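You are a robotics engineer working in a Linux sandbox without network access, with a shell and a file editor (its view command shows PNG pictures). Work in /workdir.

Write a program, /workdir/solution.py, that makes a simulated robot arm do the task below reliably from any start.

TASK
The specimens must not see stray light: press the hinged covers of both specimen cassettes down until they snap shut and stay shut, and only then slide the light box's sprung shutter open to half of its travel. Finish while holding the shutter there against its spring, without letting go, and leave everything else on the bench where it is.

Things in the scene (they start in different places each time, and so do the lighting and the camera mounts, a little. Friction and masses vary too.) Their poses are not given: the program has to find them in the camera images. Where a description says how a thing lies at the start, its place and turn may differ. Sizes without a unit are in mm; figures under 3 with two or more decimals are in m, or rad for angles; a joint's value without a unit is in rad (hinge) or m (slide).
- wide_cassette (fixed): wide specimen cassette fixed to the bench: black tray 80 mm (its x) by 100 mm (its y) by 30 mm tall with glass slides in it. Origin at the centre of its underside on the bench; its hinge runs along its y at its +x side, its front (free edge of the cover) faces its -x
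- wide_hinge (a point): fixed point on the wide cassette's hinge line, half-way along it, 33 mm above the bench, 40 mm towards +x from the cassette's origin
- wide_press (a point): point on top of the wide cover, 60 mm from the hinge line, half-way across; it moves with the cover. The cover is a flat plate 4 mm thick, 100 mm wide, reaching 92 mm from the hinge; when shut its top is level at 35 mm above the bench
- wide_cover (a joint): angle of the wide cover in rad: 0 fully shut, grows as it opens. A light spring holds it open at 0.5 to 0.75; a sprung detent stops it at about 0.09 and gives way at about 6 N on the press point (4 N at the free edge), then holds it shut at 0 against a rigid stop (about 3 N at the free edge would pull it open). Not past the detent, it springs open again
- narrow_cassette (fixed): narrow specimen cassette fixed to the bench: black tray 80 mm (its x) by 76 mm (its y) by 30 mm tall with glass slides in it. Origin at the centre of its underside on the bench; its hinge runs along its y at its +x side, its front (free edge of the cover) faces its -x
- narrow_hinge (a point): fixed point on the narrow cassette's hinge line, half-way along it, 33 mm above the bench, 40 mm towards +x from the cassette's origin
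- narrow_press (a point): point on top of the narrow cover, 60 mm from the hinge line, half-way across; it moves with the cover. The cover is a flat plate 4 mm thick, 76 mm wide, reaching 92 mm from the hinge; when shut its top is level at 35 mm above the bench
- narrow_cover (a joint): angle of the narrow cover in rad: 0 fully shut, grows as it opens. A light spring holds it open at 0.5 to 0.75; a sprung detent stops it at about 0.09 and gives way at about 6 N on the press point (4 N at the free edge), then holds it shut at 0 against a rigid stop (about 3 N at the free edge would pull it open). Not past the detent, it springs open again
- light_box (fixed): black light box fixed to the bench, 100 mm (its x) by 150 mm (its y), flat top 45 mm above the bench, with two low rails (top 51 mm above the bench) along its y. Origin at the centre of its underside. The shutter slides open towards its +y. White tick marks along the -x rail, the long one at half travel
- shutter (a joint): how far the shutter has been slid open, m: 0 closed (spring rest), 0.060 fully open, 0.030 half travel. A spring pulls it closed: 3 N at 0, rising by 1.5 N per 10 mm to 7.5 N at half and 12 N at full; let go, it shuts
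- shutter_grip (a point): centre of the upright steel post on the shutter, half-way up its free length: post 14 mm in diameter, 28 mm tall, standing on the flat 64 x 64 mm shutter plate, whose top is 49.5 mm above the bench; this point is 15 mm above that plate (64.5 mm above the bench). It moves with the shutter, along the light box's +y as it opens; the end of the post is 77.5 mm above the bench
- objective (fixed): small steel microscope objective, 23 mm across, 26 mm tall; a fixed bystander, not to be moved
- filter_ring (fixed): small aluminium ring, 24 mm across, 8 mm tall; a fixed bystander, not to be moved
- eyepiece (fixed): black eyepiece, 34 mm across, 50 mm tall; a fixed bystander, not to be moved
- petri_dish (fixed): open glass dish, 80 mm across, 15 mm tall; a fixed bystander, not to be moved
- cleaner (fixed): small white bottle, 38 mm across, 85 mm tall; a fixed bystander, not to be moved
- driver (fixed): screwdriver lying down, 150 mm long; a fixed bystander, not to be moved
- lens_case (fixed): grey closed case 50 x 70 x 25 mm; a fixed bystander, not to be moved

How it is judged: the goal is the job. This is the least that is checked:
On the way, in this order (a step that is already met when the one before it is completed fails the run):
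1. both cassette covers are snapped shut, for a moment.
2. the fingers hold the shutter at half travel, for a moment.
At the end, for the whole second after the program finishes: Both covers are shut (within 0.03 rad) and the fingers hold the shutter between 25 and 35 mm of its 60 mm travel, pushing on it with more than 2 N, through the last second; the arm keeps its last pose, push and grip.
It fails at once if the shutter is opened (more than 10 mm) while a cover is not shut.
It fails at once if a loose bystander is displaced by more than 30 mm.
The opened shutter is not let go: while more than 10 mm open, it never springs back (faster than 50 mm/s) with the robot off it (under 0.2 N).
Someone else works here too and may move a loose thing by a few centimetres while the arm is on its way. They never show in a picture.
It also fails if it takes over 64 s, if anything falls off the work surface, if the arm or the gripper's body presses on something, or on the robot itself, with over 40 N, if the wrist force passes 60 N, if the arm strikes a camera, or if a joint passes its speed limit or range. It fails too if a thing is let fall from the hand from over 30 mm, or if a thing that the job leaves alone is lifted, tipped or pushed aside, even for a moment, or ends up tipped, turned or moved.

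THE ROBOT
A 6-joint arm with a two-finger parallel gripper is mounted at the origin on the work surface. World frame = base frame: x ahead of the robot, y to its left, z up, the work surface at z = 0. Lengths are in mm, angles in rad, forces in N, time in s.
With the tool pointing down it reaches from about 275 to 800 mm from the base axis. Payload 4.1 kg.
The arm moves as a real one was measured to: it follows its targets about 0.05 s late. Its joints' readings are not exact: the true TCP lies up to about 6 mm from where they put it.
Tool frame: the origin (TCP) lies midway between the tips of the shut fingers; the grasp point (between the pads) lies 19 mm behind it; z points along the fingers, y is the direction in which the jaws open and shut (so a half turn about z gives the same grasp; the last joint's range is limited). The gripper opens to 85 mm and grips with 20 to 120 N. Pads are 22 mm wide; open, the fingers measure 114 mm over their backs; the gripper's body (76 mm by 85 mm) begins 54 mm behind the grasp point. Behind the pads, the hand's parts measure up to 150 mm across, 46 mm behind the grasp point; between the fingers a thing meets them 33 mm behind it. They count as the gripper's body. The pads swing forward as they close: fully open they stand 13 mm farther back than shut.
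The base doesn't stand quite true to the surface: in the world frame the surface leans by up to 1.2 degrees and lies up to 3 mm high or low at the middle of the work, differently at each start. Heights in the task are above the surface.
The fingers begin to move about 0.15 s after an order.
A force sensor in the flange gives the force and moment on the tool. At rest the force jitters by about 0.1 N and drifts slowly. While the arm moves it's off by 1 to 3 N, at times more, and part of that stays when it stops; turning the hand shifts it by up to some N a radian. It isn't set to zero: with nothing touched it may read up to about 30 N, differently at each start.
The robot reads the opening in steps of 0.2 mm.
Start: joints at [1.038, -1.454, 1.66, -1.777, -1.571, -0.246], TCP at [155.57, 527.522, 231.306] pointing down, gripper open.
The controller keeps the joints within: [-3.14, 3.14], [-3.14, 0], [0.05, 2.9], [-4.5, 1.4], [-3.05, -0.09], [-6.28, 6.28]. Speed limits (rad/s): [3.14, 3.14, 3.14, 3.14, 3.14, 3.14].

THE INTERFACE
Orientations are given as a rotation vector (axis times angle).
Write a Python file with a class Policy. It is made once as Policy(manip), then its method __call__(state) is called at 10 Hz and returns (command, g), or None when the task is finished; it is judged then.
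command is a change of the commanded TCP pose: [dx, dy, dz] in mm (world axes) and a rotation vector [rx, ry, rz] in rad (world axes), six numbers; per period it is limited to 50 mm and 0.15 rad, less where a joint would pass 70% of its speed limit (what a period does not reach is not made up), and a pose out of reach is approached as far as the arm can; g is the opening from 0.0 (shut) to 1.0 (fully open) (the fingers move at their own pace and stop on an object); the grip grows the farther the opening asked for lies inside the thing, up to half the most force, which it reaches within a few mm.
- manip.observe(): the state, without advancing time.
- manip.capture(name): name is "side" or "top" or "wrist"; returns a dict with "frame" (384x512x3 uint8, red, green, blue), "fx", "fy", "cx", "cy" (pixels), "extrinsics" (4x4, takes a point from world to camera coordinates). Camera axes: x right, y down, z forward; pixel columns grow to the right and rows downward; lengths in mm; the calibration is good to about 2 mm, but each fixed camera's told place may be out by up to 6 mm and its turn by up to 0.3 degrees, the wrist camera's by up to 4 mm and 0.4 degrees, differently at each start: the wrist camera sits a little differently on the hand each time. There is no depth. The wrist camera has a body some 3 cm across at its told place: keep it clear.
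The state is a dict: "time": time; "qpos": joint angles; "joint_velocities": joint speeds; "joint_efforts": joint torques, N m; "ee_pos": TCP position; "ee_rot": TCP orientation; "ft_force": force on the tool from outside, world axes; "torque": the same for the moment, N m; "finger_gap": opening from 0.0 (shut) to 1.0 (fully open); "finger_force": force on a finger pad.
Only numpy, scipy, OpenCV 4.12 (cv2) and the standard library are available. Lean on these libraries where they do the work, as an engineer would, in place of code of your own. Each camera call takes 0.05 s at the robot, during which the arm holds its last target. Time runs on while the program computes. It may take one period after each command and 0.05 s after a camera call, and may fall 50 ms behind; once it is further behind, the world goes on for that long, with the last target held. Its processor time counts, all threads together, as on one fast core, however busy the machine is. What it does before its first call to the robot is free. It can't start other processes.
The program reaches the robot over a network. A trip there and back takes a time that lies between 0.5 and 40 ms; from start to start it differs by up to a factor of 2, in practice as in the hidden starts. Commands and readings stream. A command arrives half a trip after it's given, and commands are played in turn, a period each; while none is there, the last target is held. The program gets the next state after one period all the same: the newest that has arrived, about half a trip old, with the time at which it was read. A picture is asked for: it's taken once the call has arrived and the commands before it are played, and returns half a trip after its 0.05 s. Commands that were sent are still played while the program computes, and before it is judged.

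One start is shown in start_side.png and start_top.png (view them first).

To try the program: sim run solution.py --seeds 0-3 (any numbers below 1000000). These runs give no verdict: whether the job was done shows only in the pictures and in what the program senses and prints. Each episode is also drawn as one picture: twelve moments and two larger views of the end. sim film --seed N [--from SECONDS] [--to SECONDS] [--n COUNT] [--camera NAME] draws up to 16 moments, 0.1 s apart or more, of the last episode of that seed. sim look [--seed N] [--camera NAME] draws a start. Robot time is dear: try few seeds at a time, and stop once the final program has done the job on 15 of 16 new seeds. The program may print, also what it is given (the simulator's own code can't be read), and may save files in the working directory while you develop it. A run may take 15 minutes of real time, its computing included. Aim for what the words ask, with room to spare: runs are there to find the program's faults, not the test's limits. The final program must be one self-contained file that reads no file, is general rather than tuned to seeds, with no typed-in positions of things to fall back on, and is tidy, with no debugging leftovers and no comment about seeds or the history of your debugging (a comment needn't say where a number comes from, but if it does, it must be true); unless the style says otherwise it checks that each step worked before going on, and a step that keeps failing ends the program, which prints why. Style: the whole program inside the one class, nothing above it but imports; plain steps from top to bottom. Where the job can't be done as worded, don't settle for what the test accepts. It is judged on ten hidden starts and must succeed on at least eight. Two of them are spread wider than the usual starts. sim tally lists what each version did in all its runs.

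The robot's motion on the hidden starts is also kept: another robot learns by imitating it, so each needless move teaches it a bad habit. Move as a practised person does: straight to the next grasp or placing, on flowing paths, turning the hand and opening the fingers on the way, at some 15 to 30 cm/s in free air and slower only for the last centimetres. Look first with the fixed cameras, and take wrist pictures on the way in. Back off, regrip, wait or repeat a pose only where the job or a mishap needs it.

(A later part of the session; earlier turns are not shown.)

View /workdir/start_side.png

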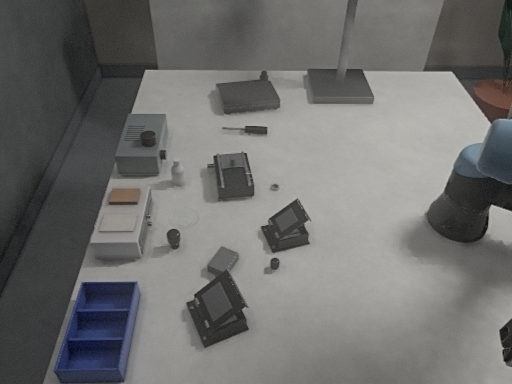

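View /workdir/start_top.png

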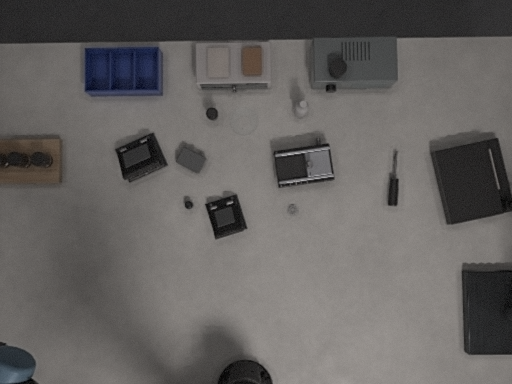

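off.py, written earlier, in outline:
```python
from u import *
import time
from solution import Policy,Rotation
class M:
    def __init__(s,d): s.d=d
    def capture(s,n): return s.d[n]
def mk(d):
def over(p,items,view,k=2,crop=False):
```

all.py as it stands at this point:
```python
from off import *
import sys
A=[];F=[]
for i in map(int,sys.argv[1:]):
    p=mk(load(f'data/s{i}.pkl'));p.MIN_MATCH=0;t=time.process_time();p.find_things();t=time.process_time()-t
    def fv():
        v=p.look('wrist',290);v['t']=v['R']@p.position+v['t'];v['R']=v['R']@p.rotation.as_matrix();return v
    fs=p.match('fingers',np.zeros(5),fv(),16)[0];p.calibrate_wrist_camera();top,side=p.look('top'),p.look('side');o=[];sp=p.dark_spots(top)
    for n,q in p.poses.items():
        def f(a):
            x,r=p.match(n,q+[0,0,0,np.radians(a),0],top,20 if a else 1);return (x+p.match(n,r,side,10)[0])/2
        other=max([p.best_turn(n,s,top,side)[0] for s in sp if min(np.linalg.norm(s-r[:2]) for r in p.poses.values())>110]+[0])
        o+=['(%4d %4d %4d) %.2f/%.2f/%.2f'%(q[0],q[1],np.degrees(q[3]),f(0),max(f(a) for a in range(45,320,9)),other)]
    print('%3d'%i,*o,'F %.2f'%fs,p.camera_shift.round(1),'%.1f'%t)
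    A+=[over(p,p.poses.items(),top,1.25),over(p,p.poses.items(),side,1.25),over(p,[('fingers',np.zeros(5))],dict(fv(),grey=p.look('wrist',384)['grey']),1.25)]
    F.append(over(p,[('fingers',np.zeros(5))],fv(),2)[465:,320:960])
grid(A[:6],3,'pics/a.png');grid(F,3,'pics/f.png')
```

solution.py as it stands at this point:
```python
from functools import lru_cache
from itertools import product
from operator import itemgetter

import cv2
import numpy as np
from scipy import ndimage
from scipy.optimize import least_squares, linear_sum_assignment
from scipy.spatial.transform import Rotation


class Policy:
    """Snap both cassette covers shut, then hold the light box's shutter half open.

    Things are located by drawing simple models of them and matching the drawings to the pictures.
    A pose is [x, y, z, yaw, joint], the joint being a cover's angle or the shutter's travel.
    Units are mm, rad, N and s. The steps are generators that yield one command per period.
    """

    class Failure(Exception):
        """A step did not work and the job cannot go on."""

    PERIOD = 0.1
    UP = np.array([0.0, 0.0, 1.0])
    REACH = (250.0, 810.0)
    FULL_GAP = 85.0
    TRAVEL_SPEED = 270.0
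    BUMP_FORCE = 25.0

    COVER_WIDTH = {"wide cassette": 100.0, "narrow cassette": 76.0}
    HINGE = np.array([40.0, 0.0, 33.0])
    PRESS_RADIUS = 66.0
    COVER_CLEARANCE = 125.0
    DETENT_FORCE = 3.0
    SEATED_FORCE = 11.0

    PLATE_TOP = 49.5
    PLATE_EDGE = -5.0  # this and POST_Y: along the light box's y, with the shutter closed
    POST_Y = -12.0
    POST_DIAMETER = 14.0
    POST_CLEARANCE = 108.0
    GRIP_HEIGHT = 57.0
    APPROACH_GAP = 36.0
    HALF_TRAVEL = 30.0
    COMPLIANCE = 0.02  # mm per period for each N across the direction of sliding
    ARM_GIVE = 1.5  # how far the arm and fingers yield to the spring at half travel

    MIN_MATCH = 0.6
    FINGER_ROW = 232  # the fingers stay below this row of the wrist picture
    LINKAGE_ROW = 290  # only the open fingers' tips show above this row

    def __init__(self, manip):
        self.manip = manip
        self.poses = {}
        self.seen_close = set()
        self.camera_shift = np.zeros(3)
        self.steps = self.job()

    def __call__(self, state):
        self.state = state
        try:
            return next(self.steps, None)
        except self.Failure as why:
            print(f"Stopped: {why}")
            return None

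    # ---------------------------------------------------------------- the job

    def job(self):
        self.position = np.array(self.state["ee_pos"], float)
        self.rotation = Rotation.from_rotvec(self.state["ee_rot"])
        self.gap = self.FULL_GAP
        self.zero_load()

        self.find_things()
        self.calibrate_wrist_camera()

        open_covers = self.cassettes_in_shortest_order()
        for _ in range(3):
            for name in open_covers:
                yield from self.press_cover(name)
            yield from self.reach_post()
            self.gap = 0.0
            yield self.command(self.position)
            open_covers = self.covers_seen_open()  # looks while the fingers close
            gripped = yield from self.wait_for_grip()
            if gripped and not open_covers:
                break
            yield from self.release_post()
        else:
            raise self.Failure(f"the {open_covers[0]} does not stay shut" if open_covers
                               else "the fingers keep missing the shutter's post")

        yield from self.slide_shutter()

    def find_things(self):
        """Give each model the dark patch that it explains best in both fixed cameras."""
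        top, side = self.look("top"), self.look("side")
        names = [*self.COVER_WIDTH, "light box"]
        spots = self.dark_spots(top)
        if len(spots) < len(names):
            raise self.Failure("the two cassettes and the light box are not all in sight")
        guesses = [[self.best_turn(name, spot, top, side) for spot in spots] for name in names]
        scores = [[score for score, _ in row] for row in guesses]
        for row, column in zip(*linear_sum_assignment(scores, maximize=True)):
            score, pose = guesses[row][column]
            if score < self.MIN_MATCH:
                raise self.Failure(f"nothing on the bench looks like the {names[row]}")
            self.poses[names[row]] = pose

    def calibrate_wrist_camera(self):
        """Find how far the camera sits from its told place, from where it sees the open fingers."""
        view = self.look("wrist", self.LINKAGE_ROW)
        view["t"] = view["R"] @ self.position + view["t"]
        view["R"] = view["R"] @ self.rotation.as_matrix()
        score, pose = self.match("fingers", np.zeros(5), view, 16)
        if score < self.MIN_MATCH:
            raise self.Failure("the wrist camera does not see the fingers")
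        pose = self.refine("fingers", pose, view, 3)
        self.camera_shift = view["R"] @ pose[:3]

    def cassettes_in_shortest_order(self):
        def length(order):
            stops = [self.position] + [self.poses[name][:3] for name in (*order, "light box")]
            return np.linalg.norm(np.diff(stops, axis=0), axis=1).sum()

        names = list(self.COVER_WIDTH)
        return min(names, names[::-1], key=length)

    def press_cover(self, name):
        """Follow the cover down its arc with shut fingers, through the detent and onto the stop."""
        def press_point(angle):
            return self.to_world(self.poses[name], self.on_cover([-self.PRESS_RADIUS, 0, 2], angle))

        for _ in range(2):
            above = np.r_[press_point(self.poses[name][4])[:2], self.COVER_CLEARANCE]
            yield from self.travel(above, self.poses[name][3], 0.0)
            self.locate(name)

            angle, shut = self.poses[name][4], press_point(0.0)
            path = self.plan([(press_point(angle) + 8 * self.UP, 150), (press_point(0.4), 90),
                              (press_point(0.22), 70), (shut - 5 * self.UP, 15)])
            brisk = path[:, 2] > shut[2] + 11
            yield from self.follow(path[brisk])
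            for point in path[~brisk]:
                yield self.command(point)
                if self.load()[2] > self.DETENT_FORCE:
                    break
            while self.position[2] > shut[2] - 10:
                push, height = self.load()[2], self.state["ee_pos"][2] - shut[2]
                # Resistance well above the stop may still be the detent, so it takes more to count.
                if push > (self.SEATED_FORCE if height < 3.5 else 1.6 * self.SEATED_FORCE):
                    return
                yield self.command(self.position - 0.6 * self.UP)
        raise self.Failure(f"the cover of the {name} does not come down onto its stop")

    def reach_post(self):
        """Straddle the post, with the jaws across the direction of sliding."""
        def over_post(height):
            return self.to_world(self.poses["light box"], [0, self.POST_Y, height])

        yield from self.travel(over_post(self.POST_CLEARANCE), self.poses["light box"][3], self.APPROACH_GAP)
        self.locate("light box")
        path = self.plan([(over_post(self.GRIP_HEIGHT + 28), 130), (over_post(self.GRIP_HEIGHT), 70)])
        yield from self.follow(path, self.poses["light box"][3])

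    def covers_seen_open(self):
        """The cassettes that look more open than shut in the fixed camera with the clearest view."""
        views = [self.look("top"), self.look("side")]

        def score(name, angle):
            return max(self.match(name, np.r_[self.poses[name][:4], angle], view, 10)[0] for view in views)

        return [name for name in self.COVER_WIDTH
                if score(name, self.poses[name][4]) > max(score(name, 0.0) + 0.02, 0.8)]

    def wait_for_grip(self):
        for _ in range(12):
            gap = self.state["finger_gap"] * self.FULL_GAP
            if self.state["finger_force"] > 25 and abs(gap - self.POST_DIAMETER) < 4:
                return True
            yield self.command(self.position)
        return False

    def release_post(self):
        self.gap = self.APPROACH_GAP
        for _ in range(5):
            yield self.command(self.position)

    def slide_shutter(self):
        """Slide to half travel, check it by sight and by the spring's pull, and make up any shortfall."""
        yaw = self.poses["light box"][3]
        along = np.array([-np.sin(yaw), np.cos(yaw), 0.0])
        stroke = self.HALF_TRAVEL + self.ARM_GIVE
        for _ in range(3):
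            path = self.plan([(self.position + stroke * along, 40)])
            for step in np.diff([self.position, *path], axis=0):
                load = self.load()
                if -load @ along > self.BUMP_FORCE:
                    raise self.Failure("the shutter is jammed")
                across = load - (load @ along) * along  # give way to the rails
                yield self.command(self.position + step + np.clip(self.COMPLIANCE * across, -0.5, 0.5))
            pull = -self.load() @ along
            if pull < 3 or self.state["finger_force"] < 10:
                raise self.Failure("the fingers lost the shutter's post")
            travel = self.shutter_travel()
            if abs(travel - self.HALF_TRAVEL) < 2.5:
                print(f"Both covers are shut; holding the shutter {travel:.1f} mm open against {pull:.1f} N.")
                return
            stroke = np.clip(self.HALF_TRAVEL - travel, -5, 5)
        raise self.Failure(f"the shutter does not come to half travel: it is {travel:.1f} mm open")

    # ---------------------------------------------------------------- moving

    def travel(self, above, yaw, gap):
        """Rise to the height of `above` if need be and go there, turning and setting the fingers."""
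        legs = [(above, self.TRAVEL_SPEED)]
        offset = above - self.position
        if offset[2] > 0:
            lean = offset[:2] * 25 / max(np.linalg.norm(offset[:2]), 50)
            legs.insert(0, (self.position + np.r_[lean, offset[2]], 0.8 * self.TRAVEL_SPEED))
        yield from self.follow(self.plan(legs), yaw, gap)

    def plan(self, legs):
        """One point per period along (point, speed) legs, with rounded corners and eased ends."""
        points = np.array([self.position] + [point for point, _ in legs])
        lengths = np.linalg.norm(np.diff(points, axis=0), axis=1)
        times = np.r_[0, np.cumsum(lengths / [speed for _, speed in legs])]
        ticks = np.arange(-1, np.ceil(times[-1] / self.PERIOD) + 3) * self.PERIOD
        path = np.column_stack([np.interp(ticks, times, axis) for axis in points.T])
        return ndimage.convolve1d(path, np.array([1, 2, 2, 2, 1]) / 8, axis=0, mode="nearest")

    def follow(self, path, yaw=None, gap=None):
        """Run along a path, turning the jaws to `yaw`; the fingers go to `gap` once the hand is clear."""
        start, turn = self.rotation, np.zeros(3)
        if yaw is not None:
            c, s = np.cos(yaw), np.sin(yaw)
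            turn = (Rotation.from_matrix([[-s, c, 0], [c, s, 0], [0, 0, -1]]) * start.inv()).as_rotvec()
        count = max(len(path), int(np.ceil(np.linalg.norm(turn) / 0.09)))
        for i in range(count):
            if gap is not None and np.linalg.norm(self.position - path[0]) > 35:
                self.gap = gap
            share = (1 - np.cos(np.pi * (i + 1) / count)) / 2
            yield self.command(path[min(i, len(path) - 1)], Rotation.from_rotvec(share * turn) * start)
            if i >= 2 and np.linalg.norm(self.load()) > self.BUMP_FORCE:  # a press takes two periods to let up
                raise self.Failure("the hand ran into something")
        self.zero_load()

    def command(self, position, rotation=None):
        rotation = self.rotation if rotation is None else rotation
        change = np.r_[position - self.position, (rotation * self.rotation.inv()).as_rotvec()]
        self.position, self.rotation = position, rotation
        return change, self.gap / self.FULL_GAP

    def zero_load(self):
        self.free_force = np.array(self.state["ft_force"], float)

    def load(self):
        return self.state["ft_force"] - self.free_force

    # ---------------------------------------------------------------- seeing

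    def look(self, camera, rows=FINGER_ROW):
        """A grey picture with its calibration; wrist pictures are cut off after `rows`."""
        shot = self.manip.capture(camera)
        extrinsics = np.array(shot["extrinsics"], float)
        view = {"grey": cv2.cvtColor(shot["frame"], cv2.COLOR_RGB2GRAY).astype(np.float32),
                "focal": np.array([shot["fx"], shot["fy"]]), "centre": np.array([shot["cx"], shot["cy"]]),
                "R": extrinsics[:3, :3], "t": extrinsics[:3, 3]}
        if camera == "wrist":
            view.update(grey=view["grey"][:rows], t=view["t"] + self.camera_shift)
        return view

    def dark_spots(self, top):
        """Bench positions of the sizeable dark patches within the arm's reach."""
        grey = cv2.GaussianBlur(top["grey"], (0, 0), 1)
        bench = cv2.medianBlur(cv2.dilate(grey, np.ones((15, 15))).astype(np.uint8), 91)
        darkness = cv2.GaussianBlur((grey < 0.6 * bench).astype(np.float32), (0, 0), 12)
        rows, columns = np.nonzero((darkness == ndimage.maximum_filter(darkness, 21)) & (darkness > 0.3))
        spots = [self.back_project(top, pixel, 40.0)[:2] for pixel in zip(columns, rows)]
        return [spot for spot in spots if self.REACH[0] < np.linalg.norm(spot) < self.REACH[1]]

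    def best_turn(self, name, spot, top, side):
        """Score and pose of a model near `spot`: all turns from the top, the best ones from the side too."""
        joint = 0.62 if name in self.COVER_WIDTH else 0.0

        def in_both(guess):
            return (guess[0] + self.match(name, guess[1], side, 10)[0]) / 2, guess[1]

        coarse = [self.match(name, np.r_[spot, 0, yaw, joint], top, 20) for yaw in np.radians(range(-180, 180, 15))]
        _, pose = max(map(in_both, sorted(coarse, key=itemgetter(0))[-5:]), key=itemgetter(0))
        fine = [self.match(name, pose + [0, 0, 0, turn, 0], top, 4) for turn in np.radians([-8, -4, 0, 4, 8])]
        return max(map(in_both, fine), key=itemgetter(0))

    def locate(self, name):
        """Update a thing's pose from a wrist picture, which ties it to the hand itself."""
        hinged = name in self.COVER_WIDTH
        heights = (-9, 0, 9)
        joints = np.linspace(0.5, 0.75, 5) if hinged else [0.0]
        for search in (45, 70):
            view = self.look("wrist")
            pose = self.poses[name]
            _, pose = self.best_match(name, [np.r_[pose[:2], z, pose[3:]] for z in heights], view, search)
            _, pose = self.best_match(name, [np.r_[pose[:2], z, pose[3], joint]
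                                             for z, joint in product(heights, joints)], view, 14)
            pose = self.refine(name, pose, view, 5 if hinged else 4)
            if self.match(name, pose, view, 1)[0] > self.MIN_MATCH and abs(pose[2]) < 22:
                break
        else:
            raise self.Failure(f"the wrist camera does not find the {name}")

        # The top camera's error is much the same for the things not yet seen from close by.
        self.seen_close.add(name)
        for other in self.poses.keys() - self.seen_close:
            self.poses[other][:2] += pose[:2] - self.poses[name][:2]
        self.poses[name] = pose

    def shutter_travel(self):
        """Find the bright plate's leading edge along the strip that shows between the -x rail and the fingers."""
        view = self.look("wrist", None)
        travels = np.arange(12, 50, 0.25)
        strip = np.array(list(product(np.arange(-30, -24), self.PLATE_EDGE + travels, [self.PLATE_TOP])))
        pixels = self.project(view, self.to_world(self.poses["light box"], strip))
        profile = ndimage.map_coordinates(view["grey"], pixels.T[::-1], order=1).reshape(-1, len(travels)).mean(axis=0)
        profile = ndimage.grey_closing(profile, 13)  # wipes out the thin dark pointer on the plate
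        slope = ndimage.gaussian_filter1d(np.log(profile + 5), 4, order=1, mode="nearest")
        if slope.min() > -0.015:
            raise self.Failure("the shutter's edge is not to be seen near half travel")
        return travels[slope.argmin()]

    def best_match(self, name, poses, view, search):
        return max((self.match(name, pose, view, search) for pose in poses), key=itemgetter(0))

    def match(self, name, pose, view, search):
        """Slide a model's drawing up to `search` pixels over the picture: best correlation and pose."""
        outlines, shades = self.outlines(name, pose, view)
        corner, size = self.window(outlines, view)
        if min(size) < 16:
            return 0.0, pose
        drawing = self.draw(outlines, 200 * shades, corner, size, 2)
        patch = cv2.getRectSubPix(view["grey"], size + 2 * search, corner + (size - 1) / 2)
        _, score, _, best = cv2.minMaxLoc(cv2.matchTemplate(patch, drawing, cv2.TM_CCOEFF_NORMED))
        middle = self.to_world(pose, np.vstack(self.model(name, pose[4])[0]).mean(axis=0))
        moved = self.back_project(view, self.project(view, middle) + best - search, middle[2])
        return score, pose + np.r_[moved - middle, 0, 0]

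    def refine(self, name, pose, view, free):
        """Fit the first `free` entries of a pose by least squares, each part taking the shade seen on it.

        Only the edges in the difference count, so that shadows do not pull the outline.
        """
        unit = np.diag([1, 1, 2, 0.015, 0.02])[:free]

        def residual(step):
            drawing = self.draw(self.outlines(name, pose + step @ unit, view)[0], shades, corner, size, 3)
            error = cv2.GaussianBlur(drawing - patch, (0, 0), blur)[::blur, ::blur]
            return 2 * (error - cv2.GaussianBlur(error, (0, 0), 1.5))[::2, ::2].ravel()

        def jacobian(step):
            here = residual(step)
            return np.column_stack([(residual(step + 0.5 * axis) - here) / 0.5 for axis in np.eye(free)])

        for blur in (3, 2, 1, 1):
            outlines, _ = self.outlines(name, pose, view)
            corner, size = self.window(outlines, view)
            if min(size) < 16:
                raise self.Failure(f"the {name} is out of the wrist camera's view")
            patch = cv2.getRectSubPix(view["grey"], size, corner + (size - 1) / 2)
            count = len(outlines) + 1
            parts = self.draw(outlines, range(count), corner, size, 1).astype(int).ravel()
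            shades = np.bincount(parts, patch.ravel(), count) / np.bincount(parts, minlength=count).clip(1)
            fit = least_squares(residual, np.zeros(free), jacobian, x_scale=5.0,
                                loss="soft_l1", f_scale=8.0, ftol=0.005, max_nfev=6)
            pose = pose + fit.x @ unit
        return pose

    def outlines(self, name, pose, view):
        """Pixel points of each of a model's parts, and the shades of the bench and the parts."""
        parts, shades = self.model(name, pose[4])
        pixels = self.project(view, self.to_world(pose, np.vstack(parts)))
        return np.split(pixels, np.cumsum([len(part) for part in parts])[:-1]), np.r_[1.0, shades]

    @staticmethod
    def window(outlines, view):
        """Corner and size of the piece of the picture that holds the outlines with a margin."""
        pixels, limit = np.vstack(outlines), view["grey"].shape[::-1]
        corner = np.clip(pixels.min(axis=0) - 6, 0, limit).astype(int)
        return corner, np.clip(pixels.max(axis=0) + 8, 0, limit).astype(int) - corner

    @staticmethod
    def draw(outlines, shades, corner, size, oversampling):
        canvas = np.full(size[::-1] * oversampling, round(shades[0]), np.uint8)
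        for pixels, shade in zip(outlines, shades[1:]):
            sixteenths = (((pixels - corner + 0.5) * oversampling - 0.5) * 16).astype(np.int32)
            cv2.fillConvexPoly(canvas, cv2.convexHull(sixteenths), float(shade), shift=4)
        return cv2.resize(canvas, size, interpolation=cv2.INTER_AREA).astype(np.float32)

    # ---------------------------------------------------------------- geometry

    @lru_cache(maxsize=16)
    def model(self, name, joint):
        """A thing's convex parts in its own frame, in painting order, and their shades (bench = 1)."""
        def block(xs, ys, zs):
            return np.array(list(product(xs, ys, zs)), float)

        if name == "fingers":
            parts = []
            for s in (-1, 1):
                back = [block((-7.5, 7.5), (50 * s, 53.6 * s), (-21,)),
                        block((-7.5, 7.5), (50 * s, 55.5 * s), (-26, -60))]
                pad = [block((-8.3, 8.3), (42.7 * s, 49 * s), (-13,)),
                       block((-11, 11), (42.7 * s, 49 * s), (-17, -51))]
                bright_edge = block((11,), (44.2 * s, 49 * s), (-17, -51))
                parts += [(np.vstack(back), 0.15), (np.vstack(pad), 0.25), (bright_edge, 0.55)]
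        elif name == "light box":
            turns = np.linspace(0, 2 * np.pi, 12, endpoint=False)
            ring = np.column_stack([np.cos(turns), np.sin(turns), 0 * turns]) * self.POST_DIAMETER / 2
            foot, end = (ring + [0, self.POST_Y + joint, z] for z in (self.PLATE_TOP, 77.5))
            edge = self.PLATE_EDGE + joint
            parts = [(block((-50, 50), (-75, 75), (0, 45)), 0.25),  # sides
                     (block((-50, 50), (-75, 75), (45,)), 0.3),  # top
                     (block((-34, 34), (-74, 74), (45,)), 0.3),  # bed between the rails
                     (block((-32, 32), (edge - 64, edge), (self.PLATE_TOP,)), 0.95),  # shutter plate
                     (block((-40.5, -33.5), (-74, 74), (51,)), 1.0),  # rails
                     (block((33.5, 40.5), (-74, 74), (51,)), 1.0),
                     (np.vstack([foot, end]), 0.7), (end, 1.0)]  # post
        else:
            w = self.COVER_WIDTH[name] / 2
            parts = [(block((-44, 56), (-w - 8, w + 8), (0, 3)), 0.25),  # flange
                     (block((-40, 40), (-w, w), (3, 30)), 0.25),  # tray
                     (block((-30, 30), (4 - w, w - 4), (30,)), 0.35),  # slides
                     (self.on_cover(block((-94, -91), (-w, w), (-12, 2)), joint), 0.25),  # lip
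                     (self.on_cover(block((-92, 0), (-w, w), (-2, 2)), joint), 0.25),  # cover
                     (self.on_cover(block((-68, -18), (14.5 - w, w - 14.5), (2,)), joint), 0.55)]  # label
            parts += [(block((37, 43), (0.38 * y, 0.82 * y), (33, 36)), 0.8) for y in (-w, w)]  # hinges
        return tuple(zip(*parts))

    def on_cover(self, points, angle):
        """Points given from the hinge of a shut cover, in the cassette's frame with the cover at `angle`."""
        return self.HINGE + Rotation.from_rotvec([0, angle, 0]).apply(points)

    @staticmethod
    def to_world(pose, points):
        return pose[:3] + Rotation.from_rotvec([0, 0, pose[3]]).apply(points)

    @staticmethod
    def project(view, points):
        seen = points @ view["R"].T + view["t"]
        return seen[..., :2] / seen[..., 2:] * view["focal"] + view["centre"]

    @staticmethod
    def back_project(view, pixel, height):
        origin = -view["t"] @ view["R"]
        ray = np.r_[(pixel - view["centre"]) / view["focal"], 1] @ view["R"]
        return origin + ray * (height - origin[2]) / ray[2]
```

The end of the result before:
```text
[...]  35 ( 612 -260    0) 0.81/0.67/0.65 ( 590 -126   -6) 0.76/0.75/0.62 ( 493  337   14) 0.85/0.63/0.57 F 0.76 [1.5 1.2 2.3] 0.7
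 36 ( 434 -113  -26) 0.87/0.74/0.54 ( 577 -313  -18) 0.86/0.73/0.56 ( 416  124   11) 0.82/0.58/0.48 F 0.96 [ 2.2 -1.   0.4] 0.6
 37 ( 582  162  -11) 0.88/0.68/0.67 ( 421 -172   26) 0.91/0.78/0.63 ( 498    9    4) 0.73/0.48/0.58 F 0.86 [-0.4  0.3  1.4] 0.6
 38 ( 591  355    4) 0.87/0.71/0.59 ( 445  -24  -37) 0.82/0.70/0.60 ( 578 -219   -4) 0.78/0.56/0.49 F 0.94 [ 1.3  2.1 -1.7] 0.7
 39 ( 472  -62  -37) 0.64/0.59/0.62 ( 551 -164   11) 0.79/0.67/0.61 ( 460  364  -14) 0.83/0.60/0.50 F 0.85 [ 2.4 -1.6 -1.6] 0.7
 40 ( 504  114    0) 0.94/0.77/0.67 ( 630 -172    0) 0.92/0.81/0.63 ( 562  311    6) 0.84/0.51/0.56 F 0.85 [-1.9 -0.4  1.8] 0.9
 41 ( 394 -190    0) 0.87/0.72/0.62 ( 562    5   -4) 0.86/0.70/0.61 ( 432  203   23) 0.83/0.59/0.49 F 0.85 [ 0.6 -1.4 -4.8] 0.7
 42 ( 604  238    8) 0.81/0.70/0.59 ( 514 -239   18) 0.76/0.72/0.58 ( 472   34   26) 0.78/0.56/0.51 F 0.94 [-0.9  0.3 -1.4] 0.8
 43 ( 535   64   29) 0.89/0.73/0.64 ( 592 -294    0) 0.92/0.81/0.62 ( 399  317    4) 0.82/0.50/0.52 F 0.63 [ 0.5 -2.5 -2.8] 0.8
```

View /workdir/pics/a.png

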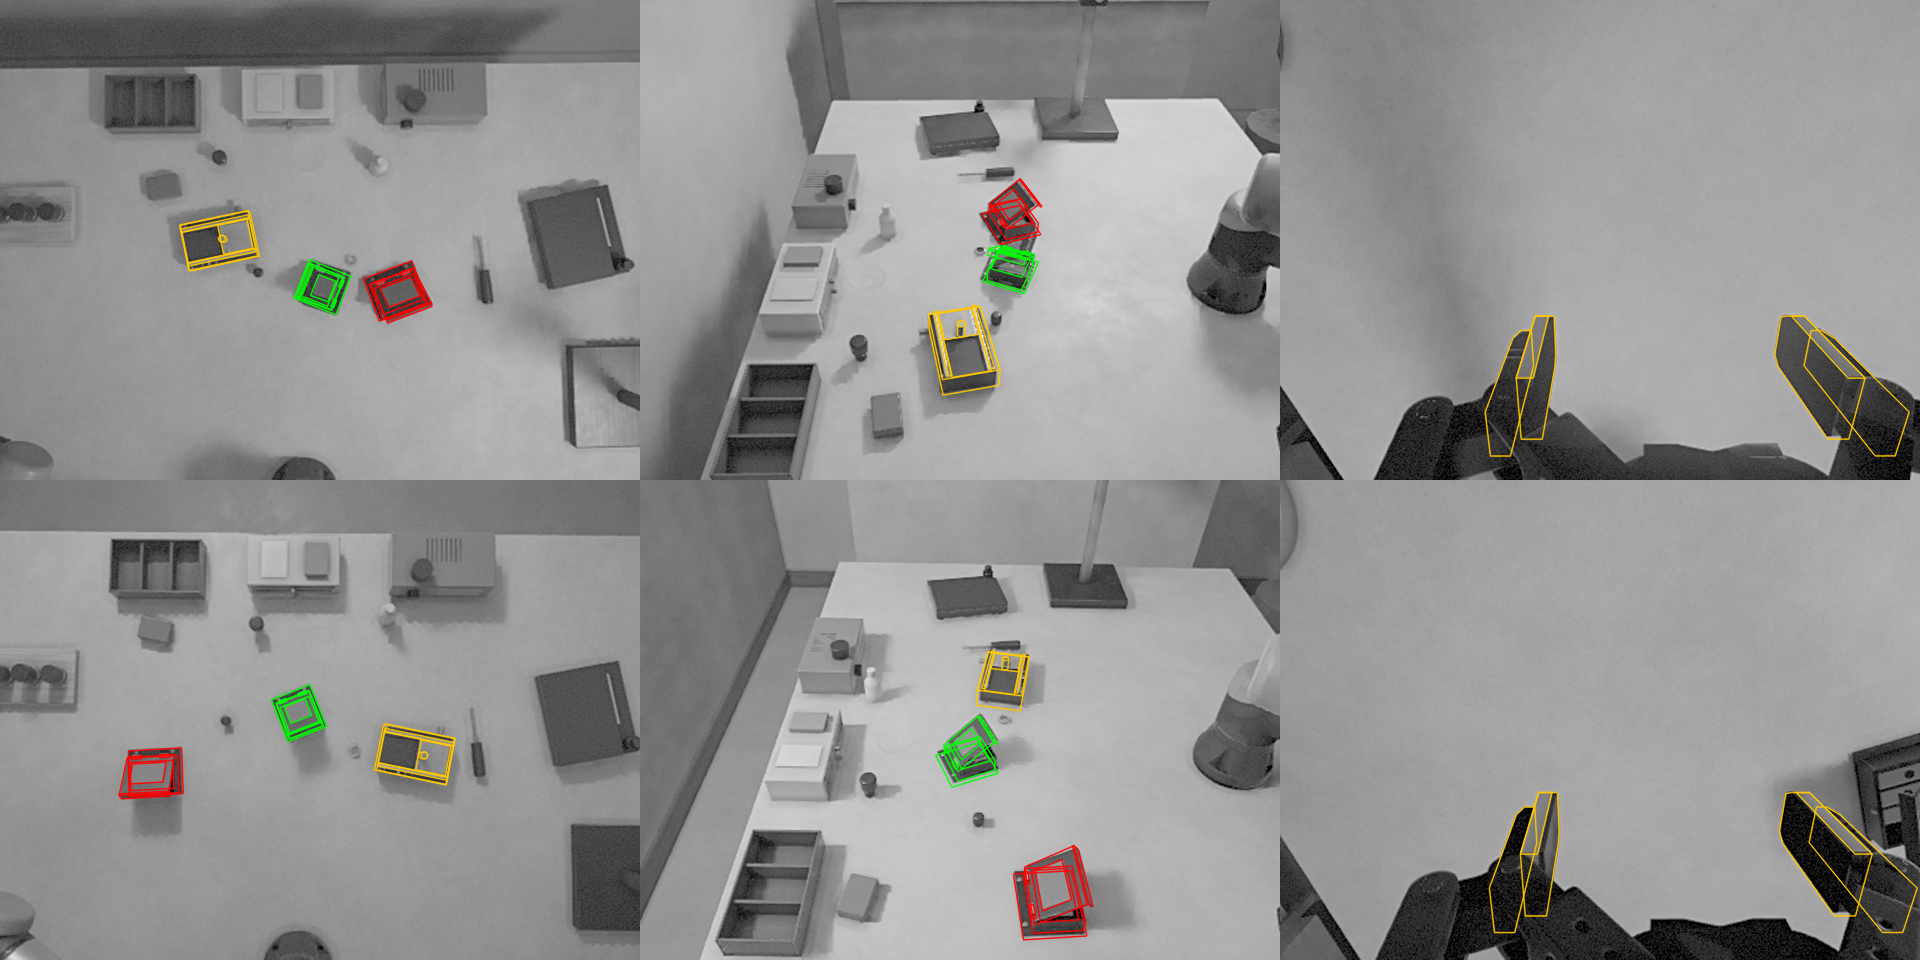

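```bash
cd /workdir; cat > v.py <<'E'
from off import *
import sys
A=[]
for i in sys.argv[1:]:
    p=mk(load(f'data/s{i}.pkl'));top,side=p.look('top'),p.look('side');im=over(p,[],top,2)
    for s in p.dark_spots(top): cv2.circle(im,np.int32(p.project(top,np.r_[s,40])*2),4,(0,0,255),-1)
    A.append(np.hstack([im[130:610,180:820],over(p,[],side,1.7)[170:650,290:610]]))
grid(A,2,'pics/a.png')
E
python3 v.py 25 27 28 30 34 39
```

View /workdir/pics/a.png

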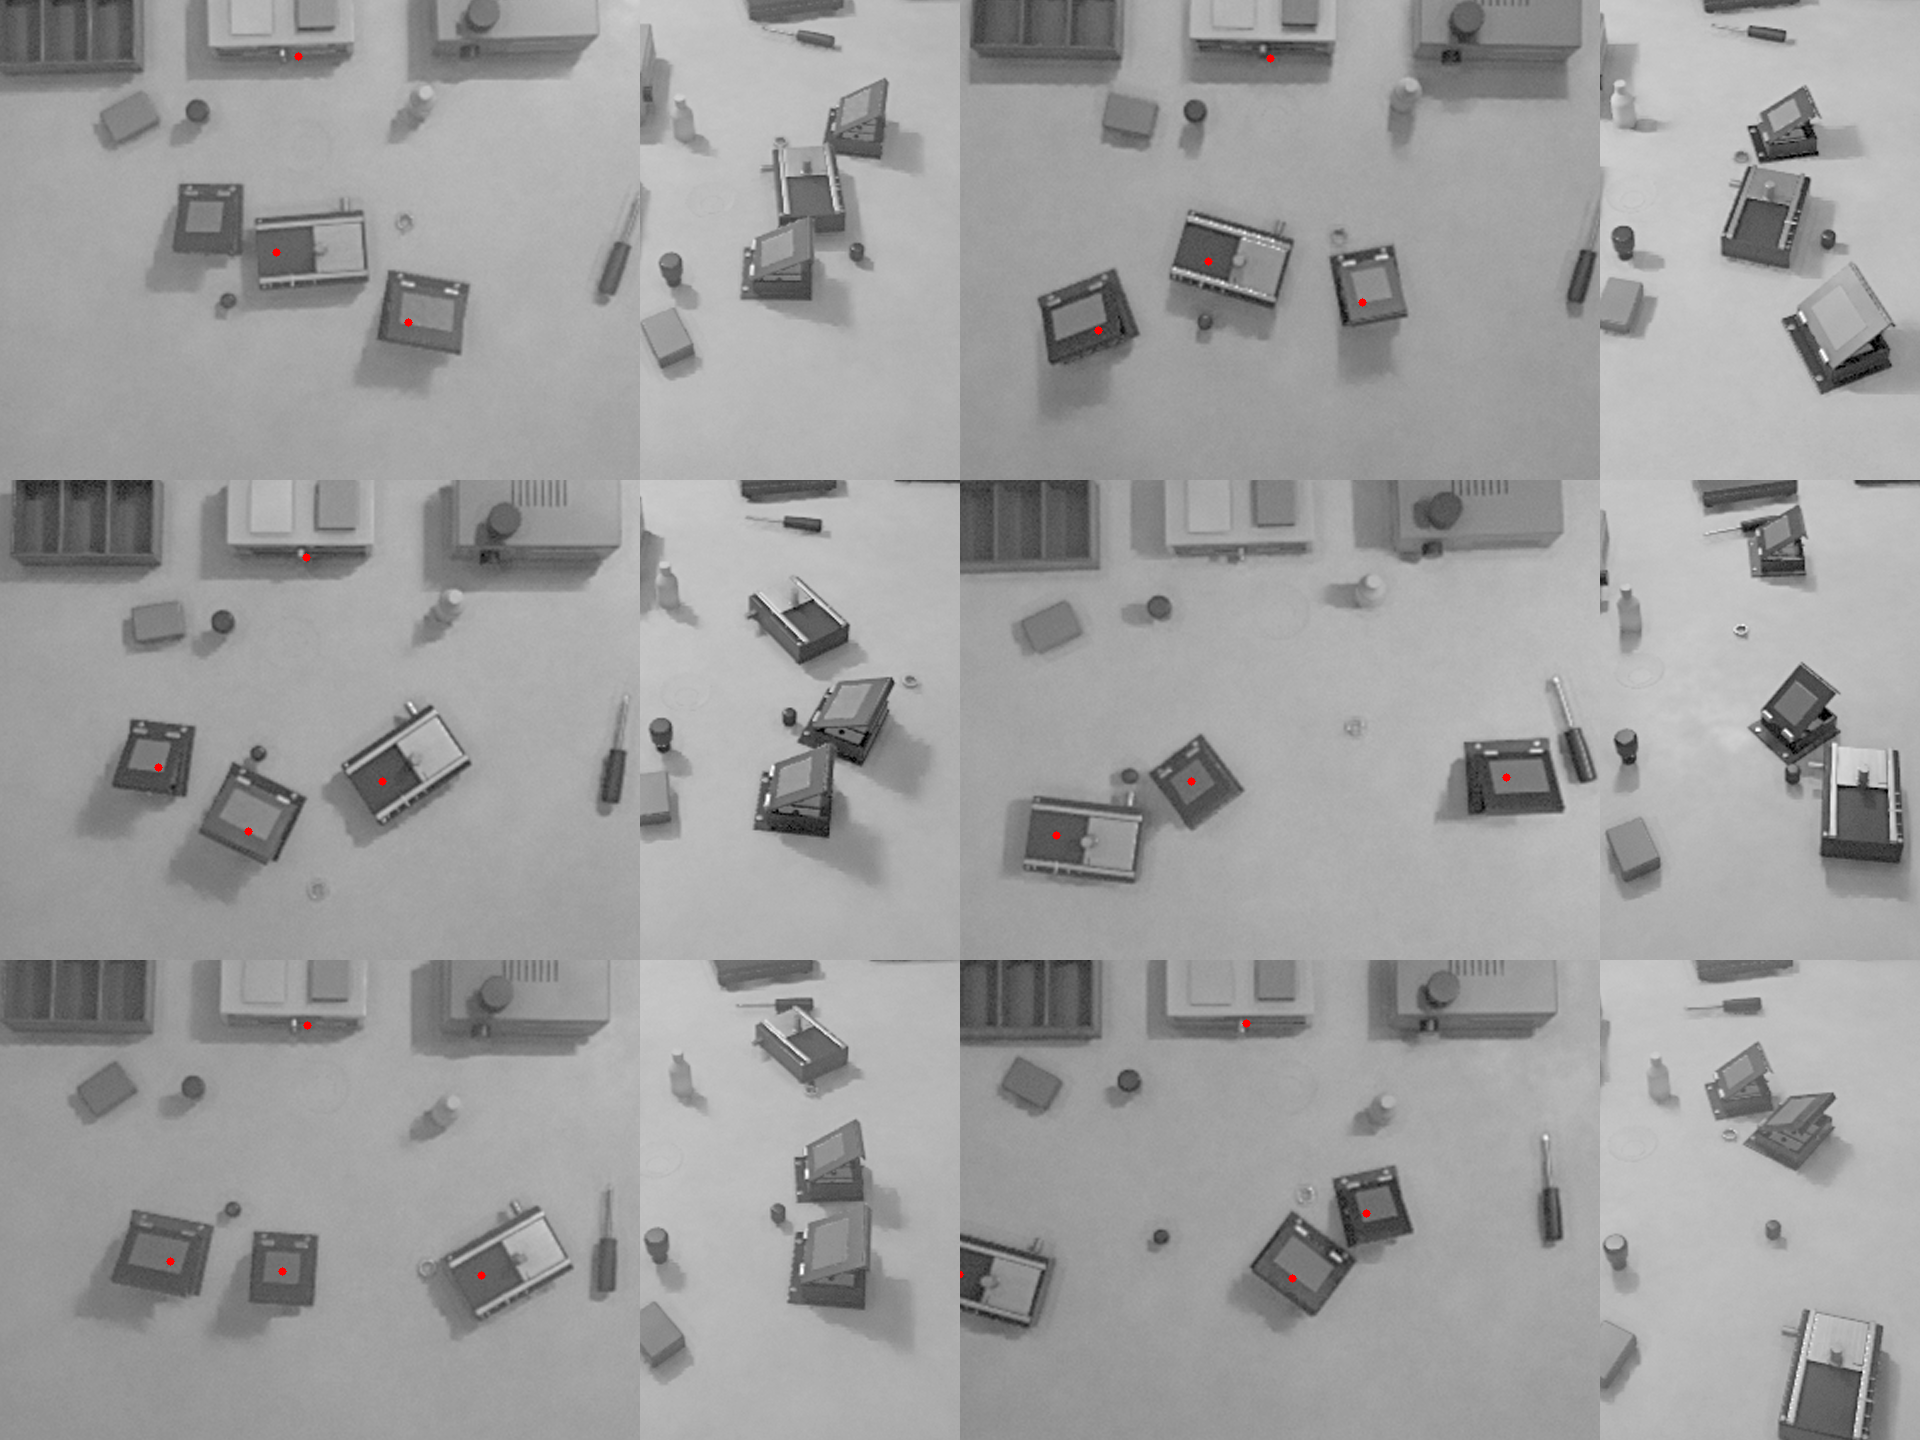

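```bash
cd /workdir; export OPENBLAS_NUM_THREADS=1; cp solution.py v10.txt; python3 - <<'E'
s=open('solution.py').read()
def r(a,b):
    global s
    assert a in s,a
    s=s.replace(a,b)
def span(a,b,t):
    global s
    s=s[:s.index(a)]+t+s[s.index(b):]
span("    def find_things","    def calibrate_wrist",'''    def find_things(self):
        """Choose the poses that together match the fixed cameras best without overlapping."""
        top, side = self.look("top"), self.look("side")
        names = [*self.COVER_WIDTH, "light box"]
        spots = self.dark_tiles(top)
        layouts = [layout for layout in product(*(self.candidates(name, spots, top, side) for name in names))
                   if pdist([pose[:2] for _, pose in layout]).min() > 75]
        if not layouts:
            raise self.Failure("the two cassettes and the light box are not all in sight")
        best = max(layouts, key=lambda layout: sum(score for score, _ in layout))
        for name, (score, pose) in zip(names, best):
            if score < self.MIN_MATCH:
                raise self.Failure(f"nothing on the bench looks like the {name}")
            self.poses[name] = pose

''')
span("    def dark_spots","    def locate",'''    def dark_tiles(self, top):
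        """Bench positions of the tiles of the top picture that hold something dark within reach."""
        bench = cv2.medianBlur(cv2.dilate(top["grey"], np.ones((15, 15))).astype(np.uint8), 91)
        darkness = cv2.GaussianBlur((top["grey"] < 0.6 * bench).astype(np.float32), (0, 0), 14)
        tiles = {tuple(pixel // self.TILE) for pixel in 8 * np.argwhere(darkness.T[::8, ::8] > 0.25)
                 if self.REACH[0] < np.linalg.norm(self.back_project(top, pixel, 40)[:2]) < self.REACH[1]}
        return [self.back_project(top, np.add(tile, 0.5) * self.TILE, 40)[:2] for tile in sorted(tiles)]

    def candidates(self, name, spots, top, side):
        """Likely (score, pose) pairs: every tile and turn from the top, the best ones in both cameras."""
        joints = (0.62, 0.52, 0.72) if name in self.COVER_WIDTH else (0.0,)
        coarse = [self.match(name, np.r_[spot, 0, yaw, joints[0]], top, self.TILE // 2 + 2)
                  for spot, yaw in product(spots, np.radians(range(-180, 180, 15)))]
        found = []
        for _, pose in sorted(coarse, key=itemgetter(0))[-10:]:
            turned = [pose + [0, 0, 0, turn, 0] for turn in np.radians([-8, -4, 0, 4, 8])]
            from_top, pose = self.best_match(name, turned, top, 5)
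            from_side, _ = self.best_match(name, [np.r_[pose[:4], joint] for joint in joints], side, 10)
            found.append(((from_top + from_side) / 2, pose))
        return found

''')
span("    def look(","    def dark_tiles",'''    def look(self, camera, rows=FINGER_ROW):
        """A grey picture with its edges and calibration; wrist pictures are cut off after `rows`."""
        shot = self.manip.capture(camera)
        extrinsics = np.array(shot["extrinsics"], float)
        grey, blur = cv2.cvtColor(shot["frame"], cv2.COLOR_RGB2GRAY).astype(np.float32), 1.0
        if camera == "wrist":
            grey, blur = grey[:rows], 2.0
            extrinsics[:3, 3] += self.camera_shift
        return {"grey": grey, "blur": blur, "edges": self.edges(grey, blur),
                "focal": np.array([shot["fx"], shot["fy"]]), "centre": np.array([shot["cx"], shot["cy"]]),
                "R": extrinsics[:3, :3], "t": extrinsics[:3, 3]}

    @staticmethod
    def edges(grey, blur):
        """Edge directions, of about unit length on any clear edge whatever the lighting."""
        level = np.log(cv2.GaussianBlur(grey, (0, 0), blur) + 15)
        dx, dy = (blur * cv2.Sobel(level, -1, *order, scale=0.125) for order in ((1, 0), (0, 1)))
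        length = np.sqrt(dx * dx + dy * dy + 0.06 ** 2)
        return cv2.merge([dx / length, dy / length])

''')
span("        drawing = self.draw(outlines, 200","        middle = self.to_world",'''        drawn = self.edges(self.draw(outlines, 120 * shades, corner, size, 2), view["blur"])
        shift = np.column_stack([np.eye(2), search - corner])
        seen = cv2.warpAffine(view["edges"], shift, size + 2 * search, flags=cv2.INTER_NEAREST)
        _, agreement, _, best = cv2.minMaxLoc(cv2.matchTemplate(seen, drawn, cv2.TM_CCORR))
''')
r("return score, pose + np.r_[moved","return agreement / (np.sum(drawn * drawn) + 1), pose + np.r_[moved")
r("Slide a model's drawing up to `search` pixels over the picture: best correlation and pose.","Slide a drawing up to `search` pixels over the picture: the share of its edges found, and the pose.")
r("from scipy.spatial.tr","from scipy.spatial.distance import pdist\nfrom scipy.spatial.tr")
r("    MIN_MATCH = 0.6\n","    MIN_MATCH = 0.45\n    TILE = 64  # pixels over which one drawing's perspective holds in the top picture\n")
r("(250.0, 810.0)","(260.0, 790.0)")
open('solution.py','w').write(s)
E
cat > all.py <<'E'
from off import *
import sys
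from multiprocessing import Pool
def one(i):
    try: d=load(f'data/s{i}.pkl')
    except FileNotFoundError: d=load(f'data/run{i}.pkl');d=dict(d['shots'][:3],state=d['log'][0][0])
    p=mk(d);p.MIN_MATCH=0;C={};c=p.candidates;p.candidates=lambda n,*a:C.setdefault(n,c(n,*a));t=time.process_time();p.find_things();t=time.process_time()-t
    def fv():
        v=p.look('wrist',290);v['t']=v['R']@p.position+v['t'];v['R']=v['R']@p.rotation.as_matrix();return v
    fs=p.match('fingers',np.zeros(5),fv(),16)[0];p.calibrate_wrist_camera();top,side=p.look('top'),p.look('side');o=[]
    for n,q in p.poses.items():
        same=lambda r:np.linalg.norm((r-q)[:2])<25 and np.cos(r[3]-q[3])>.9
        o+=['(%4d %4d %4d) %.2f/%.2f r%d'%(q[0],q[1],np.degrees(q[3]),max(s for s,r in C[n] if same(r)),max([s for s,r in C[n] if not same(r)]+[0]),min(k for k,(s,r) in enumerate(C[n][::-1]) if same(r)))]
    return ' '.join(['%3d'%i,*o,'F %.2f'%fs,str(p.camera_shift.round(1)),'%.1f %d'%(t,len(p.dark_tiles(top)))]),over(p,p.poses.items(),top,1)[90:290,60:440],over(p,[('fingers',np.zeros(5))],fv(),1.5)[345:,240:720]
R=Pool(4).map(one,map(int,sys.argv[1:]));print('\n'.join(r[0] for r in R))
grid([r[1] for r in R],5,'pics/a.png');grid([r[2] for r in R],4,'pics/f.png')
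E
python3 all.py 111 112 $(seq 20 43) $(seq 0 9)
```

```text
111 ( 429 -221   18) 0.90/0.58 r0 ( 441  -58  -18) 0.82/0.67 r0 ( 553  167   11) 0.80/0.46 r0 F 0.87 [ 1.4  0.8 -1.2] 2.4 15
112 ( 405  323    4) 0.69/0.45 r0 ( 540    9   23) 0.83/0.52 r0 ( 457 -238  -11) 0.78/0.36 r0 F 0.76 [ 2.8 -0.5 -2.2] 3.7 22
 20 ( 451  259  -14) 0.86/0.59 r0 ( 597    5  -14) 0.92/0.69 r0 ( 490 -293   29) 0.74/0.47 r0 F 0.85 [ 0.9  0.1 -2.7] 2.8 15
 21 ( 575 -280    4) 0.81/0.54 r0 ( 565  -85  -18) 0.82/0.66 r0 ( 501  353    0) 0.72/0.48 r0 F 0.84 [ 0.8 -1.  -2.7] 2.6 16
 22 ( 468 -257   -8) 0.84/0.55 r0 ( 487   42   -8) 0.85/0.69 r0 ( 497  320   41) 0.72/0.48 r0 F 0.93 [1.2 0.8 0.3] 3.0 19
 23 ( 633  272  -14) 0.78/0.54 r0 ( 595 -335   -4) 0.82/0.60 r0 ( 485  -48  -22) 0.87/0.40 r0 F 0.74 [ 1.   1.7 -4.2] 2.4 15
 24 ( 448  339   26) 0.79/0.59 r0 ( 564 -288    6) 0.90/0.63 r0 ( 588   56  -22) 0.75/0.36 r0 F 0.91 [-2.3 -3.5 -0.6] 2.8 16
 25 ( 436 -165  -11) 0.78/0.56 r0 ( 574  127    0) 0.68/0.58 r0 ( 531  -15    4) 0.71/0.37 r0 F 0.86 [-1.7  1.5 -0.8] 3.0 18
 26 ( 532   84   -8) 0.90/0.62 r0 ( 439  351    4) 0.88/0.69 r0 ( 534 -258  -22) 0.80/0.41 r0 F 0.78 [-0.1  3.2 -1.1] 2.6 15
 27 ( 431  251   22) 0.72/0.53 r0 ( 483 -137   11) 0.81/0.57 r0 ( 518   50  -14) 0.80/0.60 r0 F 0.99 [ 3.  -0.7 -0.2] 2.9 16
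 28 ( 442   90  -26) 0.75/0.55 r0 ( 516  226   -6) 0.79/0.55 r0 ( 515 -123   34) 0.82/0.41 r0 F 0.95 [-1.1 -2.1 -0.5] 2.8 16
 29 ( 569  359   18) 0.72/0.62 r0 ( 563 -269   -4) 0.85/0.59 r0 ( 478 -110  -34) 0.81/0.39 r0 F 0.77 [ 1.1  2.2 -2.5] 3.4 19
 30 ( 484 -337    0) 0.81/0.51 r0 ( 489   83   37) 0.86/0.67 r0 ( 420  233   -8) 0.80/0.39 r0 F 0.87 [0.8 1.6 1.2] 2.2 11
 31 ( 643 -213   23) 0.88/0.54 r0 ( 634  235   11) 0.90/0.68 r0 ( 561  -35   -6) 0.80/0.36 r0 F 0.84 [ 3.4 -1.7 -2.2] 2.7 15
 32 ( 455  340   -8) 0.78/0.59 r0 ( 586    0    8) 0.89/0.60 r0 ( 611 -296    0) 0.76/0.44 r0 F 0.88 [ 0.1  0.2 -2.8] 3.2 16
 33 ( 537 -267  -11) 0.82/0.57 r0 ( 483  336    4) 0.86/0.71 r0 ( 493  -78    4) 0.77/0.55 r0 F 0.91 [ 0.7 -3.7 -1. ] 3.3 18
 34 ( 482  184  -11) 0.71/0.50 r0 ( 464   21   -4) 0.76/0.57 r0 ( 484 -287   29) 0.78/0.47 r0 F 0.83 [-0.9  2.3 -1.3] 2.9 15
 35 ( 610 -260    0) 0.78/0.42 r0 ( 588 -126   -6) 0.83/0.62 r0 ( 493  337   14) 0.72/0.48 r0 F 0.81 [1.6 1.3 2.4] 2.9 13
 36 ( 434 -113  -26) 0.81/0.55 r0 ( 577 -313  -18) 0.77/0.60 r0 ( 417  124   11) 0.75/0.53 r0 F 1.01 [ 2.2 -1.   0.4] 3.8 20
 37 ( 582  162  -11) 0.87/0.55 r0 ( 421 -170   26) 0.85/0.63 r0 ( 497    6    4) 0.76/0.36 r0 F 0.90 [-0.4  0.3  1.4] 3.4 17
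 38 ( 591  352    4) 0.78/0.45 r0 ( 445  -24  -37) 0.74/0.61 r1 ( 579 -220   -4) 0.81/0.54 r0 F 0.79 [ 1.3  2.1 -1.8] 3.6 18
 39 ( 472  -62  -37) 0.75/0.55 r0 ( 551 -164   11) 0.82/0.54 r0 ( 460  364  -14) 0.79/0.53 r0 F 0.89 [ 2.4 -1.6 -1.6] 2.7 15
 40 ( 504  114    0) 0.90/0.61 r0 ( 630 -170    0) 0.90/0.69 r0 ( 561  314    6) 0.83/0.46 r0 F 0.95 [-1.9 -0.4  2. ] 3.0 16
 41 ( 394 -190    0) 0.81/0.50 r0 ( 562    5   -4) 0.78/0.59 r0 ( 432  203   22) 0.81/0.39 r0 F 0.75 [ 0.6 -1.3 -5. ] 3.5 18
 42 ( 604  235    6) 0.77/0.51 r0 ( 514 -239   18) 0.77/0.58 r0 ( 472   33   23) 0.78/0.40 r0 F 0.90 [-0.9  0.3 -1.3] 3.8 18
 43 ( 533   64   29) 0.90/0.61 r0 ( 592 -291    0) 0.90/0.66 r0 ( 400  318    4) 0.78/0.54 r0 F 0.84 [ 0.6 -2.5 -2.7] 3.1 16
  0 ( 590 -297  -41) 0.85/0.52 r0 ( 503  168  -41) 0.84/0.64 r0 ( 500  -66   -4) 0.85/0.37 r0 F 0.82 [ 2.   1.9 -1.3] 3.2 16
  1 ( 564  -69  -11) 0.91/0.59 r0 ( 499  218  -26) 0.91/0.68 r0 ( 456 -330   -4) 0.79/0.35 r0 F 0.88 [-1.9  1.5 -1.3] 3.7 15
  2 ( 613  264   -4) 0.86/0.56 r0 ( 473 -317  -34) 0.82/0.66 r0 ( 445   32  -29) 0.78/0.41 r0 F 0.81 [ 1.2  2.7 -0.2] 3.2 13
  3 ( 506  -81  -18) 0.89/0.57 r0 ( 538  295    6) 0.88/0.67 r0 ( 597 -375  -23) 0.75/0.39 r0 F 0.82 [ 0.9  0.1 -2.7] 3.1 16
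  4 ( 530  251    6) 0.81/0.57 r0 ( 631 -145    0) 0.84/0.65 r0 ( 526   76  -14) 0.75/0.43 r0 F 0.91 [ 0.8 -2.   1.7] 2.4 12
  5 ( 519 -236  -18) 0.84/0.46 r0 ( 453   98    6) 0.89/0.68 r0 ( 472  320    0) 0.79/0.52 r0 F 0.94 [ 1.6 -3.2 -0.2] 3.1 17
  6 ( 470 -279  -11) 0.84/0.57 r0 ( 490   85    4) 0.87/0.73 r0 ( 522  332    6) 0.81/0.52 r0 F 0.77 [ 1.9  0.7 -3.9] 2.6 13
  7 ( 505 -135    4) 0.79/0.55 r0 ( 478  178    4) 0.79/0.61 r0 ( 598   25   -4) 0.78/0.54 r0 F 0.89 [-0.4  0.1 -2.4] 3.3 19
  8 ( 400  291   14) 0.82/0.53 r0 ( 454  -69  -37) 0.84/0.65 r0 ( 526 -317    0) 0.78/0.52 r0 F 0.89 [-0.7  1.2 -1.8] 2.9 16
  9 ( 513 -290   14) 0.87/0.60 r0 ( 558  270   -8) 0.91/0.68 r0 ( 469   74    4) 0.74/0.47 r0 F 0.87 [ 2.3  0.1 -2. ] 2.4 14
```

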